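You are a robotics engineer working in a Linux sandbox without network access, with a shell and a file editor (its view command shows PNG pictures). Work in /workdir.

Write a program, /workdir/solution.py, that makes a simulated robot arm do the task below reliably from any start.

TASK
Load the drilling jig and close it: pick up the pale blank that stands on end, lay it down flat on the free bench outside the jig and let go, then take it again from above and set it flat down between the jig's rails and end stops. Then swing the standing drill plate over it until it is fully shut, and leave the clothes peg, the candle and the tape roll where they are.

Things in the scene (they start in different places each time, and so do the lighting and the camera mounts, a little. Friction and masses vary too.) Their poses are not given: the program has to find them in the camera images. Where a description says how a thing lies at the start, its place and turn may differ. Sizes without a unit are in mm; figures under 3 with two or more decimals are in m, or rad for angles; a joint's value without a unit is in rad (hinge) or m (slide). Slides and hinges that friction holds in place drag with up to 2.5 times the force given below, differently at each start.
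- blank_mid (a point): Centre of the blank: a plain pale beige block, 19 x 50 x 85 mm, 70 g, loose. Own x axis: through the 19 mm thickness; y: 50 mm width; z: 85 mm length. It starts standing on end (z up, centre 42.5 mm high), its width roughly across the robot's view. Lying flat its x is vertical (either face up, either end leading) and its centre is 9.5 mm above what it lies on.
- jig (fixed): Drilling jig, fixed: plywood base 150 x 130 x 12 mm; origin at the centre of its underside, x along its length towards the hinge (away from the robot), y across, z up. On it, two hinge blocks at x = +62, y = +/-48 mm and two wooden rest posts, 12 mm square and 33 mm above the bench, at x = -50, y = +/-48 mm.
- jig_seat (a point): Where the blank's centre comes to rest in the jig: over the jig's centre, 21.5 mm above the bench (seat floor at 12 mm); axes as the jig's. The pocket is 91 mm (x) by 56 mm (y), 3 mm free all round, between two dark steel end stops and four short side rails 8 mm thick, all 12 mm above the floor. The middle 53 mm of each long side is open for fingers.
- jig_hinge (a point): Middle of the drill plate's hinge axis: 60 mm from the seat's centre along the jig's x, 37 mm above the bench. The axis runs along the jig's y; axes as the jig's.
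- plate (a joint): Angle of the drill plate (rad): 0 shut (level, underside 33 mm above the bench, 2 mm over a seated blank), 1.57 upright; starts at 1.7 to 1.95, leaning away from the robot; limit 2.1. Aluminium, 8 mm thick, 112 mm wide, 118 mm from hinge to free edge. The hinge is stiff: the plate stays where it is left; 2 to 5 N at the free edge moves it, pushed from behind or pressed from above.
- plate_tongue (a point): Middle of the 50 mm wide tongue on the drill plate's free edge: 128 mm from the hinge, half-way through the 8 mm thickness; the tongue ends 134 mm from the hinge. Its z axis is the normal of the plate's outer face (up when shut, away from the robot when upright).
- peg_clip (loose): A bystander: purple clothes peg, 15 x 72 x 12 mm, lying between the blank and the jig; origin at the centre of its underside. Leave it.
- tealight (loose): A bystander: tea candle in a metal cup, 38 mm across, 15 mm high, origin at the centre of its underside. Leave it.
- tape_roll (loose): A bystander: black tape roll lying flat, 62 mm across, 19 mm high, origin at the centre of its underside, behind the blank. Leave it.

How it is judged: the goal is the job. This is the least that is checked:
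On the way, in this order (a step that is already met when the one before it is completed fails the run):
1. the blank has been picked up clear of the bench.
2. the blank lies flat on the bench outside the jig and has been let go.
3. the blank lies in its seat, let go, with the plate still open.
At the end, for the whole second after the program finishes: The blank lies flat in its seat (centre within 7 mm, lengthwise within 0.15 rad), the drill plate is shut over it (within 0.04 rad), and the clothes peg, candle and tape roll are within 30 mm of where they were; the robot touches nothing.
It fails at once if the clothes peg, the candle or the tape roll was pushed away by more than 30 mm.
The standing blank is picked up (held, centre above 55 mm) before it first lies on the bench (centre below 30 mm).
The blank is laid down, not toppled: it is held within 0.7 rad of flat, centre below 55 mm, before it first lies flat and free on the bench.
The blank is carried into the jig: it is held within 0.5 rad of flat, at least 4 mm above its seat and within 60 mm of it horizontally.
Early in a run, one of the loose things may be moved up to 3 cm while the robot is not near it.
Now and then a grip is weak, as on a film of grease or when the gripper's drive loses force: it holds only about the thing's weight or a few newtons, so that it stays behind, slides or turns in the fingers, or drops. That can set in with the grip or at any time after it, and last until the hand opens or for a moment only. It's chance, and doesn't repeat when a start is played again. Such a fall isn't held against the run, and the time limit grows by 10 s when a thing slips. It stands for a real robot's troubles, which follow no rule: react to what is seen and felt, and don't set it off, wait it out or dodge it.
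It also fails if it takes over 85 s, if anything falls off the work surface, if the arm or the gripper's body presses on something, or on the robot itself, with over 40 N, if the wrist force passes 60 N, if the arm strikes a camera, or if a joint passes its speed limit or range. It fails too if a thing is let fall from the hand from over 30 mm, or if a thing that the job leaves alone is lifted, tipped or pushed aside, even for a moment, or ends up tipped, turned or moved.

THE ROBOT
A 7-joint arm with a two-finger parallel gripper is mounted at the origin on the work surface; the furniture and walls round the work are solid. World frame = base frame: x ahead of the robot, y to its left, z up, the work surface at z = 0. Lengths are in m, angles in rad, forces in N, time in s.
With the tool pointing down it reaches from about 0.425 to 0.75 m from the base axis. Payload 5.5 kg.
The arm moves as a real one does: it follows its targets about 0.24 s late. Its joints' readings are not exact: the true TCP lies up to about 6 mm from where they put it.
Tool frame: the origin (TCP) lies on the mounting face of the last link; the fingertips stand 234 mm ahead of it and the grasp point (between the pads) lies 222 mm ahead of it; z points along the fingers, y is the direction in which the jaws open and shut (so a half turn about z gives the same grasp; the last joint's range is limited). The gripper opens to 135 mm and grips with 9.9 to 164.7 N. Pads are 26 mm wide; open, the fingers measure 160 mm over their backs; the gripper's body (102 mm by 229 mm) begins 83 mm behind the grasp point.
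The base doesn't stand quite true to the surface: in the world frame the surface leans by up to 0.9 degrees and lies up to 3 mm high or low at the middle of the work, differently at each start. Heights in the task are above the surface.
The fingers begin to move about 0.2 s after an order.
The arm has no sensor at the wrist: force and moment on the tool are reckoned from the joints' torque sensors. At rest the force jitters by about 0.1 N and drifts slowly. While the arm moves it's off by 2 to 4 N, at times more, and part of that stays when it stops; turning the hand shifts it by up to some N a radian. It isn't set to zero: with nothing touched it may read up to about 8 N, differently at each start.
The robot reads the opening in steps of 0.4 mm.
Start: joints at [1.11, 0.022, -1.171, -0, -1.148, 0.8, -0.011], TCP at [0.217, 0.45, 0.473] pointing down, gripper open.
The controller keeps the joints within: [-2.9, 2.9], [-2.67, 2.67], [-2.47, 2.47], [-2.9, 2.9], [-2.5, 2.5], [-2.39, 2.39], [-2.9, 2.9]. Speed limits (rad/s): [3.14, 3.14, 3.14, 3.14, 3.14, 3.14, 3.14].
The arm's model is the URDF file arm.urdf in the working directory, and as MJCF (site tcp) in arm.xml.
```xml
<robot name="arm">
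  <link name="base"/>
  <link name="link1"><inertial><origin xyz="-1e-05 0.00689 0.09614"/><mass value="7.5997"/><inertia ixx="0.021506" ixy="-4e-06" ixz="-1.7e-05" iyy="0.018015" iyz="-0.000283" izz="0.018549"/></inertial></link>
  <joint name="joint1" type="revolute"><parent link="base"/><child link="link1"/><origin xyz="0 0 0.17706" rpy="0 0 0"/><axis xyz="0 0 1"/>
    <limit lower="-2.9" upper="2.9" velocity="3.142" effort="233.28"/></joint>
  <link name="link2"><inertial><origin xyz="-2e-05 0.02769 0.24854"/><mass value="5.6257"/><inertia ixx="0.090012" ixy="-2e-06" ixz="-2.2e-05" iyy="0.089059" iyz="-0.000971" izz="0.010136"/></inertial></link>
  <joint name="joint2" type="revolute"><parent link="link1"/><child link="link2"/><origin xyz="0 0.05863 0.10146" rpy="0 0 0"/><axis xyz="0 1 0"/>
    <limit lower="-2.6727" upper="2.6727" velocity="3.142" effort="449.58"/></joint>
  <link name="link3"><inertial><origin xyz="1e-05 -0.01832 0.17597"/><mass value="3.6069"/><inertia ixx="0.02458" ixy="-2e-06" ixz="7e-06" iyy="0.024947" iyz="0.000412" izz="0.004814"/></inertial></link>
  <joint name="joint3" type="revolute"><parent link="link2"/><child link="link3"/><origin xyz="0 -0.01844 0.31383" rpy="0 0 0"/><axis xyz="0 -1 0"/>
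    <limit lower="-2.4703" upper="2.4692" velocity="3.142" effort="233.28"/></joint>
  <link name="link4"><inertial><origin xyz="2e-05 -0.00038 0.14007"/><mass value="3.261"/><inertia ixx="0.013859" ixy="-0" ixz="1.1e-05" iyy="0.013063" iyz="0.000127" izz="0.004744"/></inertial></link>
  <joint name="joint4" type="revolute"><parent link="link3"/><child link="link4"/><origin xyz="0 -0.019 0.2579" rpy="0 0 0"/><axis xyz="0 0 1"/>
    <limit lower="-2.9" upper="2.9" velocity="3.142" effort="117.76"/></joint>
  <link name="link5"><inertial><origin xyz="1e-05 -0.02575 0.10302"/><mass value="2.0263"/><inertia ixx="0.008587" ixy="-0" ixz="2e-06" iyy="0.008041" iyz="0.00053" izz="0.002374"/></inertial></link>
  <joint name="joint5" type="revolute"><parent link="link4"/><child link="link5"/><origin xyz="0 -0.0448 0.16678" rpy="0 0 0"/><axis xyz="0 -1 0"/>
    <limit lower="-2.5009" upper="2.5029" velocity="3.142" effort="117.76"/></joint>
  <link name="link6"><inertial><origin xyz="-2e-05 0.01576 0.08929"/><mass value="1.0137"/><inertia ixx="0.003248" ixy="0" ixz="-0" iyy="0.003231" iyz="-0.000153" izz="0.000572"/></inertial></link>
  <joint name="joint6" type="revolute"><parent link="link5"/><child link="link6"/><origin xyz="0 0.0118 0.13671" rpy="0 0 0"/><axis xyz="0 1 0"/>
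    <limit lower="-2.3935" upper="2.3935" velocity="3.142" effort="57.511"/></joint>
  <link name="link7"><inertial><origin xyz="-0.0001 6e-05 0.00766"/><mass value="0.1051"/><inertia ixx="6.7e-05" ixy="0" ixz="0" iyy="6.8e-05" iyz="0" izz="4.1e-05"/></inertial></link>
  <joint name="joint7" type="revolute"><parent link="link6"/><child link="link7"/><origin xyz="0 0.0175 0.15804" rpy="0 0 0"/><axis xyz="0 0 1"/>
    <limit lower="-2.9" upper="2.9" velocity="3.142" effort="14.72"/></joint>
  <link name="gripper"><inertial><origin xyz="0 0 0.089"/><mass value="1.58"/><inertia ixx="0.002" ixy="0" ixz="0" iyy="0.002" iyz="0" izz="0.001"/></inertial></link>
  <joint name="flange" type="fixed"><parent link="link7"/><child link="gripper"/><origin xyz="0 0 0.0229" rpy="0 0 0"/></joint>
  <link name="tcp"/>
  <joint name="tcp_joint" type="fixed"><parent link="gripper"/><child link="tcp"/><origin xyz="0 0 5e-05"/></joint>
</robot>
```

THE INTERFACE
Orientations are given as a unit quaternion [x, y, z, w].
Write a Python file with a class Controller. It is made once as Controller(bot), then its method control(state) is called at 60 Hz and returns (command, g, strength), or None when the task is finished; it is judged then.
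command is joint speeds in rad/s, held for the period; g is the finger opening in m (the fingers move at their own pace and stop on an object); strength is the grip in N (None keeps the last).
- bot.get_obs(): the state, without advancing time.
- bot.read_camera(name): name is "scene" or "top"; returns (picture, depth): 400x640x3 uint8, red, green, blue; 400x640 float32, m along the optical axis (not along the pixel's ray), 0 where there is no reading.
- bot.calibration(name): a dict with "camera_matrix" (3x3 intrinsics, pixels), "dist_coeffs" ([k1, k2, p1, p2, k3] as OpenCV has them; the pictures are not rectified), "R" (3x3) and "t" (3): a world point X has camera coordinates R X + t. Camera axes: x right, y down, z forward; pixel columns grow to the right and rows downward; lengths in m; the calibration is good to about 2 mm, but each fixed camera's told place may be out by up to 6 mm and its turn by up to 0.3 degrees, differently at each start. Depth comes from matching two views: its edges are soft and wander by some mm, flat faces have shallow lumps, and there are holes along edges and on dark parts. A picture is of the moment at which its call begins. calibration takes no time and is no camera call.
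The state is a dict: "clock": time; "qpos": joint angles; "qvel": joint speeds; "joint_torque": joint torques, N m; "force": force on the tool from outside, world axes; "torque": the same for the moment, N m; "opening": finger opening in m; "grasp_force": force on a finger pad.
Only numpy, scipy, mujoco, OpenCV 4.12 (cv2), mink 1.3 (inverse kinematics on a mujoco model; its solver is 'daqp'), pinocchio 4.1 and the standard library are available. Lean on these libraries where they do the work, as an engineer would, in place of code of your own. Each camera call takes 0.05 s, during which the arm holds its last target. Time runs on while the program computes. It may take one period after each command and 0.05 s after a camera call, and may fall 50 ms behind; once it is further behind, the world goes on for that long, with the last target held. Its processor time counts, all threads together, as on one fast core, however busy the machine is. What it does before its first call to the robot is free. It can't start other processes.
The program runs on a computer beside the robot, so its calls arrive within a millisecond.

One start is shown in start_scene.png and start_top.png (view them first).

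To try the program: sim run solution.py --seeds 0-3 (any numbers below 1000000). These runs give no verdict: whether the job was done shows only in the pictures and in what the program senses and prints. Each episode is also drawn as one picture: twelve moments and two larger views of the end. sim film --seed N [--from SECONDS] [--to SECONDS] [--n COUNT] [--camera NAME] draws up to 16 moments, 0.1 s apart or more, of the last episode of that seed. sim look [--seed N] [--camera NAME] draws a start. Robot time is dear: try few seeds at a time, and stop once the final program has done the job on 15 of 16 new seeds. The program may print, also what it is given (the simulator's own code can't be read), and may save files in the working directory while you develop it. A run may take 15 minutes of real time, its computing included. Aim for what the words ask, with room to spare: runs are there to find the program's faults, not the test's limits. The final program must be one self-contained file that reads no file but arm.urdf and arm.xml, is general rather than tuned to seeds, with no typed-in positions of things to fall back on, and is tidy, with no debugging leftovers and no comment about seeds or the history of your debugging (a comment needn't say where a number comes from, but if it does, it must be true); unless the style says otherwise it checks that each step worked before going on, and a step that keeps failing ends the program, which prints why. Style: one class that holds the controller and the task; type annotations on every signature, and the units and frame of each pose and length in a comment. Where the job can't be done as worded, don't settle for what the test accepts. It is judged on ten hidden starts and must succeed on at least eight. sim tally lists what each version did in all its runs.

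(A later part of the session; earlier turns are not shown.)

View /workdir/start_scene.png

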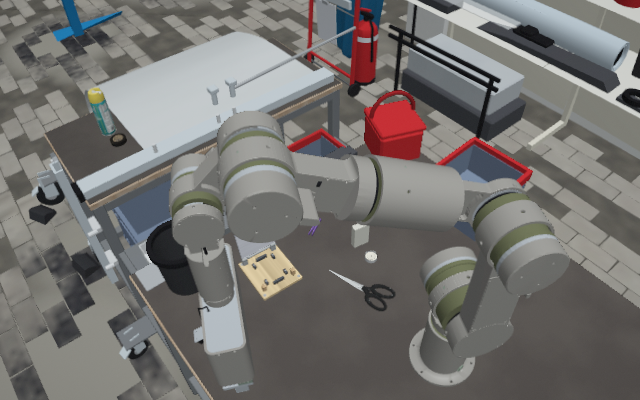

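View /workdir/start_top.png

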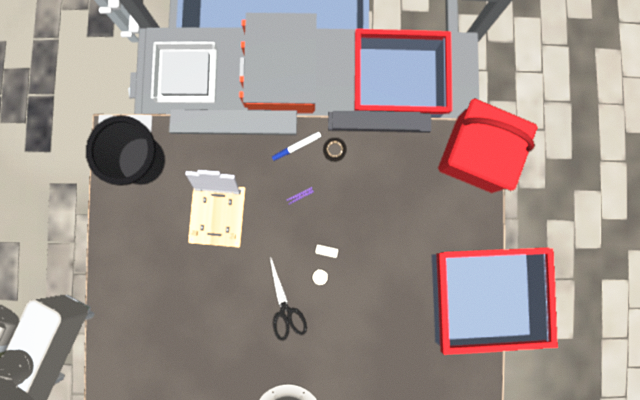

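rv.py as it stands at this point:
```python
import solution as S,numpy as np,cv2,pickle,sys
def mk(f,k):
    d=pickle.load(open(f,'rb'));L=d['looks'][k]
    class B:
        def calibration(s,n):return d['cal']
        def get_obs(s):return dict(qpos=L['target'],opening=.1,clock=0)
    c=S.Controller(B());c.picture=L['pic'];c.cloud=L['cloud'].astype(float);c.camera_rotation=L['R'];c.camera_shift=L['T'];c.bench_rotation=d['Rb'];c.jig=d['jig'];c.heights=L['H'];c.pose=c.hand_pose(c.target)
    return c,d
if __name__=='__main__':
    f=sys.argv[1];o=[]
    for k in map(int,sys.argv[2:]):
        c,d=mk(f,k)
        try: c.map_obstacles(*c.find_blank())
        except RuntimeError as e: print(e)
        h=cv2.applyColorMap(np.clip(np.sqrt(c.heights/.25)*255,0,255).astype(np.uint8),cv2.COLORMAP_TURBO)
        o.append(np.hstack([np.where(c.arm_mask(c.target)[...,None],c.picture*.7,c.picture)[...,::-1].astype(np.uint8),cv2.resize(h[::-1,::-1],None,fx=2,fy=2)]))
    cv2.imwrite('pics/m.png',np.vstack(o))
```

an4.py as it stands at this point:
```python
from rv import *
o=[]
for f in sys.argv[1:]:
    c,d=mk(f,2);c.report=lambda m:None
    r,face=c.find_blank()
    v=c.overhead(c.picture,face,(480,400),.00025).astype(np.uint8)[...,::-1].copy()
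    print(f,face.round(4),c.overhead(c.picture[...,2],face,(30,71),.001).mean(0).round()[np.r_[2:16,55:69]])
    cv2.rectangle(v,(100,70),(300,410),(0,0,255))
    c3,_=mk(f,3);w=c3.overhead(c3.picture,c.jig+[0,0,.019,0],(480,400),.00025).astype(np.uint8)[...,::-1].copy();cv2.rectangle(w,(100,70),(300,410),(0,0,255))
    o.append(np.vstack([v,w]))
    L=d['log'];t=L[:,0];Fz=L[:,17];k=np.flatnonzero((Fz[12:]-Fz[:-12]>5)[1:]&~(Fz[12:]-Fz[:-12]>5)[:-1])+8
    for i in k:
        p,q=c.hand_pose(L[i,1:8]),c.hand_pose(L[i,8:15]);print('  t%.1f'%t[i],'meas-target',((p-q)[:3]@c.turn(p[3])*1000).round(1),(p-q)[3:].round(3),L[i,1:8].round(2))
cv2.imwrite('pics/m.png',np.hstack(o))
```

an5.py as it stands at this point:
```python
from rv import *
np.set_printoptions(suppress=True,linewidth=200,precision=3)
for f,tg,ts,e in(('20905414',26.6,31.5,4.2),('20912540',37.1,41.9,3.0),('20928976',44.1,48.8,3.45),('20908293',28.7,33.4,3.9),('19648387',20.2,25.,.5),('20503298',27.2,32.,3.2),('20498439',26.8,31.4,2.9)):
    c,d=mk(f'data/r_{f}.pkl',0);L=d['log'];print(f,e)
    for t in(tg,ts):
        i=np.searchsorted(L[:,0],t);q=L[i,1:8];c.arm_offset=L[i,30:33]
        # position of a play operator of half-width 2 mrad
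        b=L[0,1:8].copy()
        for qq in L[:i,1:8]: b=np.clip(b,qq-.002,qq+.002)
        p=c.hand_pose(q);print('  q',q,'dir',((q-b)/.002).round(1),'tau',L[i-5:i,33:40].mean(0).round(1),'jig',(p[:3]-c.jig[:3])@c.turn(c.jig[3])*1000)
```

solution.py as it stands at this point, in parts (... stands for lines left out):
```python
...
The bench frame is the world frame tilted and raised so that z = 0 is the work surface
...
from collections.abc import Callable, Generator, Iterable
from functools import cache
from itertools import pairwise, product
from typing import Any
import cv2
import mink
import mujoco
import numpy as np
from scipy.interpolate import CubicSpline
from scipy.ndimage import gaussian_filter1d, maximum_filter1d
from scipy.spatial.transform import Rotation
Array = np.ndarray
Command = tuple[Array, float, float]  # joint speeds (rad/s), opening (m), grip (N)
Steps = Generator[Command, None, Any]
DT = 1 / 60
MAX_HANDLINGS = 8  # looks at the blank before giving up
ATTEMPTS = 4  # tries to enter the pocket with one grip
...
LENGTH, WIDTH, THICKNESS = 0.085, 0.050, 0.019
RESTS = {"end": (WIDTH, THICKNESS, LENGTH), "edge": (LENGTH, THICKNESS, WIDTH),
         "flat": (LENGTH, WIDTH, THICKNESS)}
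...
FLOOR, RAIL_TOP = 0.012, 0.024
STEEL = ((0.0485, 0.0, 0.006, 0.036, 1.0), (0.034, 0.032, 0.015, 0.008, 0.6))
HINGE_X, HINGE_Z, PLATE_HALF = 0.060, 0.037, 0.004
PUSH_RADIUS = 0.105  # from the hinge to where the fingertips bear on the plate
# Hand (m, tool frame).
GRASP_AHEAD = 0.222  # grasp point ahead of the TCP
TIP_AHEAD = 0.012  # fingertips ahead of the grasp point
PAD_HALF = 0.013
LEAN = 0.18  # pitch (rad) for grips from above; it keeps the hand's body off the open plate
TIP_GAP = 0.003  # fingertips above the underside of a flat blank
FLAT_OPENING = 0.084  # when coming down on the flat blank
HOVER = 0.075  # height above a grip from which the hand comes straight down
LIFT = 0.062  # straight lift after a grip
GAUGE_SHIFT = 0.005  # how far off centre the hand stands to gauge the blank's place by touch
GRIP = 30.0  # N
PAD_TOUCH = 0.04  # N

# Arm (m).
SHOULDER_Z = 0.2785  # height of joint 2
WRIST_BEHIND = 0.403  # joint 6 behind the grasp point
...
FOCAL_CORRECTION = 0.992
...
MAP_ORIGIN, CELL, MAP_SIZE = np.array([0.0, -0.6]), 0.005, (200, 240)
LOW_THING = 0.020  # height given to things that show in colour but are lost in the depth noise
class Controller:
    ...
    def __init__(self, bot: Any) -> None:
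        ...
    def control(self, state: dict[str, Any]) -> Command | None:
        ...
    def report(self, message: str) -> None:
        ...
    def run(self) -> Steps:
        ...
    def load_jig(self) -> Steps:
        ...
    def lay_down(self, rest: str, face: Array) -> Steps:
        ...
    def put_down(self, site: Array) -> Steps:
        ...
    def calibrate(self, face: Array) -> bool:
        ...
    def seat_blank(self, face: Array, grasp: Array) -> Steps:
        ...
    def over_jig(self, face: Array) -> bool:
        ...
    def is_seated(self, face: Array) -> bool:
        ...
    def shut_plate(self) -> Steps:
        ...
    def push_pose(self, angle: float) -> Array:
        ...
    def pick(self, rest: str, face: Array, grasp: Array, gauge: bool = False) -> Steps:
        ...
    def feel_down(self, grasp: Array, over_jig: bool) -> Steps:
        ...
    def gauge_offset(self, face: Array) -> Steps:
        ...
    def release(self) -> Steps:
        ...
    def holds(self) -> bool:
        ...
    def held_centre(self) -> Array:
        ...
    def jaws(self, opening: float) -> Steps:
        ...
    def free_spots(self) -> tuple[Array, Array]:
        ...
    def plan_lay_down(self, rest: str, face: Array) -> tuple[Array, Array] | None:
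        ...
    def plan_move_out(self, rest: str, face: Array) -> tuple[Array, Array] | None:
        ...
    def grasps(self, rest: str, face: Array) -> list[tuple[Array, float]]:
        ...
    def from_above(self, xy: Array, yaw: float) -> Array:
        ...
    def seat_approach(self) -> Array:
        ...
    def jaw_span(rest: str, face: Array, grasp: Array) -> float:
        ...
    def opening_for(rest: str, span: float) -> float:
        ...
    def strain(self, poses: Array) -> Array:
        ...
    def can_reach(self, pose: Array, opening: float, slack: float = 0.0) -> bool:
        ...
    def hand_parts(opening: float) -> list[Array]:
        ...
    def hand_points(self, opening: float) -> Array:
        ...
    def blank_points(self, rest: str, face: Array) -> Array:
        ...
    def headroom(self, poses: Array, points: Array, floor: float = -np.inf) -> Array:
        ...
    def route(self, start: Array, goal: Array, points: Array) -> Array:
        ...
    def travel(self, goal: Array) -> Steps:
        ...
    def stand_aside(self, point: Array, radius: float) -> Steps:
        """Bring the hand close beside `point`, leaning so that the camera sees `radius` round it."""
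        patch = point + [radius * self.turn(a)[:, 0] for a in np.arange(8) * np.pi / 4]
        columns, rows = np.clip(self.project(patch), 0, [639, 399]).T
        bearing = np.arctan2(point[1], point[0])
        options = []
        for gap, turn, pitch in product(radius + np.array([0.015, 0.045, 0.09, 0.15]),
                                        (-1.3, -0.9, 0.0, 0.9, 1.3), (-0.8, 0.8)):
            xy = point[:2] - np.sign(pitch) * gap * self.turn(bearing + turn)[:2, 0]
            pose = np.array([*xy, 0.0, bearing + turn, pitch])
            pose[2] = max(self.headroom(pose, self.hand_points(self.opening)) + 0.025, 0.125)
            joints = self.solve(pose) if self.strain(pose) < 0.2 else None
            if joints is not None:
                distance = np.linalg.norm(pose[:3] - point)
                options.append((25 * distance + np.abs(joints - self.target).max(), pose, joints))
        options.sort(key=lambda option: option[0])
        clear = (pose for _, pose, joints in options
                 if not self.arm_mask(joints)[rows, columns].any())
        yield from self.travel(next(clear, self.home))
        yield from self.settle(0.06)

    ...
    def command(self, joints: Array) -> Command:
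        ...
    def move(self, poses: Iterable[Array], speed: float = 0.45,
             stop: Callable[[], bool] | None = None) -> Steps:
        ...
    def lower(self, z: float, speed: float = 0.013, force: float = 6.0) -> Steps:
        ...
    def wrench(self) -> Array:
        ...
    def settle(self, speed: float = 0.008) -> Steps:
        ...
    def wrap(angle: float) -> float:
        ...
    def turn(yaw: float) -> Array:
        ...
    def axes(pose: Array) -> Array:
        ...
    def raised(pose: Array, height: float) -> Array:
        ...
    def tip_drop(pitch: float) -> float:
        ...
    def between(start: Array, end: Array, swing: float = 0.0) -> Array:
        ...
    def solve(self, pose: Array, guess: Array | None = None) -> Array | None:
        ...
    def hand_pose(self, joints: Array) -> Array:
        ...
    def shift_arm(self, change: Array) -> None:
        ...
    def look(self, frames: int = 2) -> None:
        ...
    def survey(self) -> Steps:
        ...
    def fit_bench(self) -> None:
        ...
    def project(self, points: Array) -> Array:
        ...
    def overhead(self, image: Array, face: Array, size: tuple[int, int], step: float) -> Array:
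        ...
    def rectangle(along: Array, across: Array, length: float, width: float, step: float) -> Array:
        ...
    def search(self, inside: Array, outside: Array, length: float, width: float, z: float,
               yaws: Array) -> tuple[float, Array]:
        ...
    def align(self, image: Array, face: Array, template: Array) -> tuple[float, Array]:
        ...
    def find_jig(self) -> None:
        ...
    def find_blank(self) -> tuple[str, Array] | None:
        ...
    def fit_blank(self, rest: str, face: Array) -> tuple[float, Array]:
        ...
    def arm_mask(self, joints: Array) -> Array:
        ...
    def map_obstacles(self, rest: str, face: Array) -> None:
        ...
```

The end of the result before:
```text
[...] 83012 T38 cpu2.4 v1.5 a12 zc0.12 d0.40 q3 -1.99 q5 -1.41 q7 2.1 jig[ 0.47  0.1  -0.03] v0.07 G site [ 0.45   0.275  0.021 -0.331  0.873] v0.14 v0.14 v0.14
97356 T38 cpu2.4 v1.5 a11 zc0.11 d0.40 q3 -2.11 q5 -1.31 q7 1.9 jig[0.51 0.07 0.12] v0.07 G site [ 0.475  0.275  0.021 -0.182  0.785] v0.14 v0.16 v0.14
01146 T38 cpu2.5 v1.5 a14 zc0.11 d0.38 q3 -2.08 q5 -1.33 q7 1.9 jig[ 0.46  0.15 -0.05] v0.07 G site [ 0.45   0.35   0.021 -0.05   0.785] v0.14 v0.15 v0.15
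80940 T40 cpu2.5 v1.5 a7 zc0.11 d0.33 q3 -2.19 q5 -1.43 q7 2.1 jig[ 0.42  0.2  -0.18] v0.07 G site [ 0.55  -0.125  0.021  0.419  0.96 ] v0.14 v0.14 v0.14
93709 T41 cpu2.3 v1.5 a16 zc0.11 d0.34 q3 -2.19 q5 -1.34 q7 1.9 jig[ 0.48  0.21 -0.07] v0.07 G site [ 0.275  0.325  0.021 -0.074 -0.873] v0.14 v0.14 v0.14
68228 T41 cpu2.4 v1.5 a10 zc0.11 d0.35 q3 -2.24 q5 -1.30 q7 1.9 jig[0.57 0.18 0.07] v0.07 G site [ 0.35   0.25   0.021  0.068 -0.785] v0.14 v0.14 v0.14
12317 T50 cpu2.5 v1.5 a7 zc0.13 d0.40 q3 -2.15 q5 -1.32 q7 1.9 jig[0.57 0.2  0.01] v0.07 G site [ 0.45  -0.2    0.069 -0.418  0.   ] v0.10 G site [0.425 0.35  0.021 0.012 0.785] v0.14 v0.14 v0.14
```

```bash
cd /workdir; sed -i 's/^HOVER = 0.075/HOVER = 0.083/; s/+ 0.025, 0.125)/+ 0.025, 0.133)/' solution.py; cat solution.py devtail.py > dev.py; sim run dev.py --seeds 5,6,7,8 | grep -vE "scores|drawn|printed"
```

```text
seed 5: ran (46.38 s, 3.89 s of it while the program computed)
  peaks (forces smoothed over 0.04 s; joint_speed as a share of its limit): {'wrist_N': 27.58, 'joint_speed': 0.46}
      0.1 s  jig [ 0.3952  0.2393  0.012  -0.075 ] match 0.96
      4.3 s  blank seen: end at [ 0.4183 -0.1094  0.085   1.4994]
      4.3 s  grasp [ 0.429 -0.11   0.046 -0.071 -0.785] site [ 0.25   0.35   0.021 -0.075  0.785]
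      8.6 s  gripped 0.0497 30.0
     15.8 s  touch True -0.0005 True
     18.3 s  blank seen: flat at [ 0.2528  0.3515  0.019  -0.0799]
     18.3 s  miss 0.0019 -0.0005 askew -0.005
     23.2 s  feel 0.0016
     25.4 s  gauge -0.0002 0.12
     25.9 s  gripped 0.0497 30.0
     31.3 s  seat touch [-0.00174992 -0.0146769 ] -0.0001 True
     34.5 s  blank seen: flat at [ 0.3955  0.2408  0.031  -0.0722]
     34.5 s  in jig frame [0.0001 0.0015]
     42.8 s  plate touch [-0.02685467  0.00160344] -0.0005
     45.0 s  plate seen 0.0395
     45.0 s  done: the blank is seated and the plate is shut
    /workdir/data/r_21289779.pkl
seed 6: ran (60.57 s, 4.85 s of it while the program computed)
  peaks (forces smoothed over 0.04 s; joint_speed as a share of its limit): {'wrist_N': 23.06, 'joint_speed': 0.46}
      0.1 s  jig [ 0.484   0.1452  0.012  -0.0291] match 0.96
      5.0 s  blank seen: end at [ 0.54   -0.2747  0.085   1.6789]
      5.0 s  grasp [ 0.54  -0.275  0.069  0.108  0.25 ] site [ 0.6   -0.275  0.069 -0.43   0.25 ]
      9.7 s  gripped 0.0497 30.0
     14.8 s  touch True 0.0012 True
     17.6 s  blank seen: end at [ 0.6004 -0.2731  0.085   1.154 ]
     17.6 s  grasp [ 0.59  -0.269  0.046 -0.417  0.785] site [ 0.325  0.275  0.021 -0.029 -0.785]
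     21.6 s  gripped 0.0497 30.0
     28.4 s  touch True 0.0052 True
     31.4 s  blank seen: flat at [ 0.3206  0.2748  0.019  -0.0202]
     31.4 s  miss -0.0001 0.0005 askew 0.008
     36.5 s  feel 0.0051
     38.8 s  gauge 0.0013 0.16
     39.3 s  gripped 0.0497 30.0
     44.8 s  seat touch [ 0.00623262 -0.01406921] 0.0001 True
     48.3 s  blank seen: flat at [ 0.4858  0.1485  0.031  -0.0188]
     48.3 s  in jig frame [0.0017 0.0034]
     56.7 s  plate touch [-0.021345   -0.00169586] -0.0004
     59.2 s  plate seen 0.0384
     59.2 s  done: the blank is seated and the plate is shut
    /workdir/data/r_21303592.pkl
seed 7: ran (47.97 s, 3.67 s of it while the program computed)
  peaks (forces smoothed over 0.04 s; joint_speed as a share of its limit): {'wrist_N': 24.21, 'joint_speed': 0.46}
      0.0 s  jig [ 0.5027  0.1974  0.012  -0.0952] match 0.96
      4.4 s  blank seen: end at [ 0.5203 -0.1508  0.085   1.8893]
      4.4 s  grasp [ 0.51  -0.154  0.046  0.319  0.785] site [ 0.325  0.275  0.021 -0.095 -0.785]
      9.4 s  gripped 0.0497 30.0
     16.2 s  touch True 0.0026 True
     19.2 s  blank seen: flat at [ 0.3163  0.2764  0.019  -0.079 ]
     19.2 s  miss 0.0048 -0.0006 askew 0.016
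     24.4 s  feel 0.0047
     26.7 s  gauge 0.0013 0.09
     27.2 s  gripped 0.0497 30.0
     32.7 s  seat touch [ 0.00886735 -0.02728977] -0.0001 True
     36.0 s  blank seen: flat at [ 0.5041  0.2     0.031  -0.086 ]
     36.0 s  in jig frame [0.0012 0.0027]
     44.2 s  plate touch [-0.01916388 -0.00098439] -0.0006
     46.6 s  plate seen 0.0391
     46.6 s  done: the blank is seated and the plate is shut
    /workdir/data/r_21288370.pkl
seed 8: ran (47.85 s, 4.08 s of it while the program computed)
  peaks (forces smoothed over 0.04 s; joint_speed as a share of its limit): {'wrist_N': 23.33, 'joint_speed': 0.46}
      0.3 s  jig [0.4738 0.2318 0.012  0.154 ] match 0.96
      5.0 s  blank seen: end at [ 0.4741 -0.2297  0.085   1.1288]
      5.0 s  grasp [ 0.484 -0.234  0.046 -0.442 -0.698] site [ 0.3    0.35   0.021 -0.146  0.873]
      9.6 s  gripped 0.0497 30.0
     17.1 s  touch True 0.0003 True
     19.5 s  blank seen: flat at [0.3001 0.3486 0.019  2.996 ]
     19.5 s  miss 0.0045 0.0024 askew 0.000
     24.3 s  feel 0.0020
     26.5 s  gauge -0.0003 0.04
     27.0 s  gripped 0.0497 30.0
     32.4 s  seat touch [ 0.02196031 -0.02967198] 0.0006 True
     35.7 s  blank seen: flat at [0.4751 0.2354 0.031  0.1589]
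     35.7 s  in jig frame [0.0019 0.0034]
     44.0 s  plate touch [-0.02197669 -0.00491823] -0.0002
     46.5 s  plate seen 0.0375
     46.5 s  done: the blank is seated and the plate is shut
    /workdir/data/r_21294878.pkl
4 run
```

```bash
cd /workdir; cat > an5.py <<'E'
from rv import *
import mujoco
np.set_printoptions(suppress=True,linewidth=200,precision=3)
for f,tg,ts,e in(('21289779',25.4,31.0,1.5),('21303592',38.8,44.5,3.4),('21288370',26.7,32.4,2.7),('21294878',26.5,32.1,3.4)):
    c,d=mk(f'data/r_{f}.pkl',0);L=d['log'];print(f,e)
    for t in(tg,tg+.5,ts-1,ts-.5,ts,ts+.5,ts+.9,ts+1.1,ts+1.25):
        i=np.searchsorted(L[:,0],t);q=L[i,1:8];c.arm_offset=L[i,30:33]
        p=c.hand_pose(q);D=mujoco.MjData(c.model);D.qpos=q;mujoco.mj_forward(c.model,D)
        roll=(c.bench_rotation.T@D.site_xmat[0].reshape(3,3))[2,1]
        print('  t%.1f'%t,'jig',((p[:3]-c.jig[:3])@c.turn(c.jig[3])*1000).round(1),'yaw %.4f roll %.4f'%(p[3]-c.jig[3],roll),'g',D.qfrc_bias[1:6].round(1),'F',L[i,15:18].round(0),L[i,21:23])
E
python3 an5.py;  python3 an4.py data/r_21289779.pkl data/r_21288370.pkl data/r_21294878.pkl >/dev/null 2>&1; sed -i 's/c,d=mk(f,2)/c,d=mk(f,-3)/; s/mk(f,3)/mk(f,-2)/' an4.py; python3 an4.py data/r_21289779.pkl data/r_21303592.pkl data/r_21288370.pkl data/r_21294878.pkl >/dev/null
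```

View /workdir/pics/m.png

```text
21289779 1.5
  t25.4 jig [-149.8  106.8    5.7] yaw -0.0054 roll 0.0010 g [-31.7  40.1  -3.6   1.6  -0.4] F [ 1. -5. -2.] [0.06  0.045]
  t25.9 jig [-150.2  107.     5.7] yaw -0.0044 roll 0.0010 g [-31.7  40.1  -3.6   1.6  -0.4] F [ 1. -5. -1.] [ 0.05  29.997]
  t30.0 jig [ 0.5  0.8 31.3] yaw -0.0003 roll 0.0016 g [-31.2  41.   -3.    2.4  -0.8] F [ 1. -5.  1.] [ 0.05  29.996]
  t30.5 jig [ 0.5  0.9 24.8] yaw -0.0006 roll 0.0019 g [-31.4  40.9  -3.    2.3  -0.7] F [ 3. -4.  0.] [ 0.05  29.993]
  t31.0 jig [ 1.1  0.2 18.3] yaw -0.0007 roll 0.0008 g [-31.6  40.9  -3.    2.2  -0.7] F [ 3. -3. -2.] [ 0.05  29.996]
  t31.5 jig [ 1.2  0.3 17.4] yaw -0.0008 roll 0.0009 g [-31.7  40.8  -3.    2.2  -0.7] F [ 5. -1. -2.] [0.05 0.  ]
  t31.9 jig [ 1.3  0.4 17.5] yaw -0.0008 roll 0.0011 g [-31.7  40.8  -3.    2.2  -0.8] F [ 2. -4. -1.] [0.075 0.   ]
  t32.1 jig [ 1.3  0.4 17.5] yaw -0.0008 roll 0.0011 g [-31.7  40.8  -3.    2.2  -0.8] F [ 2. -4. -1.] [0.075 0.   ]
  t32.2 jig [ 1.4  0.5 20. ] yaw -0.0015 roll 0.0008 g [-31.6  40.9  -3.    2.3  -0.7] F [ 2. -4. -3.] [0.075 0.   ]
21303592 3.4
  t38.8 jig [-166.7  130.2    5.7] yaw 0.0092 roll 0.0006 g [-28.5  40.3  -3.2   1.8  -0.6] F [0. 1. 0.] [0.059 0.   ]
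  t39.3 jig [-166.7  128.9    5.7] yaw 0.0092 roll 0.0006 g [-28.5  40.3  -3.2   1.8  -0.6] F [0. 1. 1.] [ 0.05  29.995]
  t43.5 jig [ 1.1  0.5 32.1] yaw -0.0000 roll 0.0011 g [-36.9  41.4  -2.5   2.8  -0.8] F [2. 1. 2.] [ 0.05  29.994]
  t44.0 jig [ 1.1  0.6 25.6] yaw -0.0002 roll 0.0013 g [-37.1  41.3  -2.5   2.7  -0.8] F [1. 2. 1.] [ 0.05  29.994]
  t44.5 jig [ 1.1  0.7 19. ] yaw -0.0004 roll 0.0015 g [-37.3  41.2  -2.5   2.6  -0.8] F [ 1.  2. -0.] [ 0.05  29.994]
  t45.0 jig [ 1.6  0.9 17.8] yaw -0.0003 roll 0.0020 g [-37.3  41.2  -2.5   2.6  -0.8] F [-2.  1. 15.] [ 0.05  29.995]
  t45.4 jig [ 1.7  0.9 17.8] yaw -0.0003 roll 0.0021 g [-37.3  41.2  -2.5   2.6  -0.8] F [1. 2. 1.] [0.075 0.   ]
  t45.6 jig [ 1.7  0.9 17.8] yaw -0.0003 roll 0.0021 g [-37.3  41.2  -2.5   2.6  -0.8] F [1. 2. 1.] [0.075 0.   ]
  t45.8 jig [ 0.6  0.5 18.2] yaw -0.0006 roll 0.0008 g [-37.3  41.2  -2.5   2.6  -0.8] F [ 1.  2. -1.] [0.075 0.   ]
21288370 2.7
  t26.7 jig [-192.6   65.     5.7] yaw 0.0165 roll 0.0007 g [-27.8  40.3  -3.4   1.7  -0.6] F [-0. -5.  2.] [0.058 0.093]
  t27.2 jig [-192.6   65.     5.7] yaw 0.0165 roll 0.0007 g [-27.8  40.3  -3.4   1.7  -0.6] F [-0. -5.  2.] [ 0.05  29.995]
  t31.4 jig [ 0.9  0.8 31. ] yaw -0.0002 roll 0.0016 g [-41.2  41.6  -2.7   3.   -0.9] F [ 0. -4.  0.] [ 0.05  29.995]
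  t31.9 jig [ 0.9  0.9 24.4] yaw -0.0004 roll 0.0019 g [-41.5  41.6  -2.7   3.   -0.9] F [-0. -4.  0.] [ 0.05  29.993]
  t32.4 jig [ 1.3  0.2 18. ] yaw -0.0004 roll 0.0005 g [-41.7  41.5  -2.8   2.9  -0.9] F [-0. -4.  1.] [ 0.05  29.993]
  t32.9 jig [ 1.7  0.3 17.6] yaw -0.0004 roll 0.0010 g [-41.7  41.5  -2.8   2.9  -0.9] F [ 1. -3.  2.] [0.054 0.   ]
  t33.3 jig [ 1.6  0.4 17.5] yaw -0.0004 roll 0.0010 g [-41.7  41.5  -2.8   2.9  -0.9] F [ 0. -3.  1.] [0.075 0.   ]
  t33.5 jig [ 1.7  0.4 17.5] yaw -0.0004 roll 0.0010 g [-41.7  41.5  -2.8   2.9  -0.9] F [ 0. -3.  1.] [0.075 0.   ]
  t33.6 jig [ 0.8 -0.2 21.8] yaw -0.0016 roll -0.0009 g [-41.6  41.5  -2.8   2.9  -0.9] F [-0. -4.  0.] [0.075 0.   ]
21294878 3.4
  t26.5 jig [-151.5  147.2    5.7] yaw -0.3001 roll 0.0010 g [-37.   40.2  -3.5   1.7  -0.3] F [-2.  3.  2.] [0.06  0.085]
  t27.0 jig [-151.8  147.6    5.7] yaw -0.2991 roll 0.0010 g [-37.   40.2  -3.5   1.7  -0.3] F [-2.  3.  2.] [ 0.05  29.995]
  t31.1 jig [ 0.8  0.5 32.8] yaw 0.0000 roll 0.0010 g [-40.2  41.5  -2.5   2.9  -0.8] F [-1.  2.  1.] [ 0.05  29.992]
  t31.6 jig [ 0.8  0.6 26.2] yaw -0.0001 roll 0.0012 g [-40.4  41.4  -2.5   2.9  -0.8] F [-1.  2.  2.] [ 0.05 29.99]
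  t32.1 jig [ 0.8  0.7 19.7] yaw -0.0002 roll 0.0015 g [-40.6  41.3  -2.5   2.8  -0.8] F [-1.  2.  1.] [ 0.05 29.99]
  t32.6 jig [ 1.4  0.9 18.3] yaw -0.0001 roll 0.0020 g [-40.7  41.3  -2.5   2.8  -0.9] F [-4.  1. 15.] [ 0.05  29.994]
  t33.0 jig [ 1.4  1.  18.2] yaw -0.0001 roll 0.0021 g [-40.7  41.3  -2.5   2.8  -0.9] F [-1.  2.  2.] [0.075 0.   ]
  t33.2 jig [ 1.4  1.  18.2] yaw -0.0001 roll 0.0021 g [-40.7  41.3  -2.5   2.8  -0.9] F [-1.  2.  2.] [0.075 0.   ]
  t33.4 jig [ 0.7  0.7 18.3] yaw -0.0003 roll 0.0013 g [-40.7  41.3  -2.5   2.8  -0.8] F [-1.  2.  1.] [0.075 0.   ]
```

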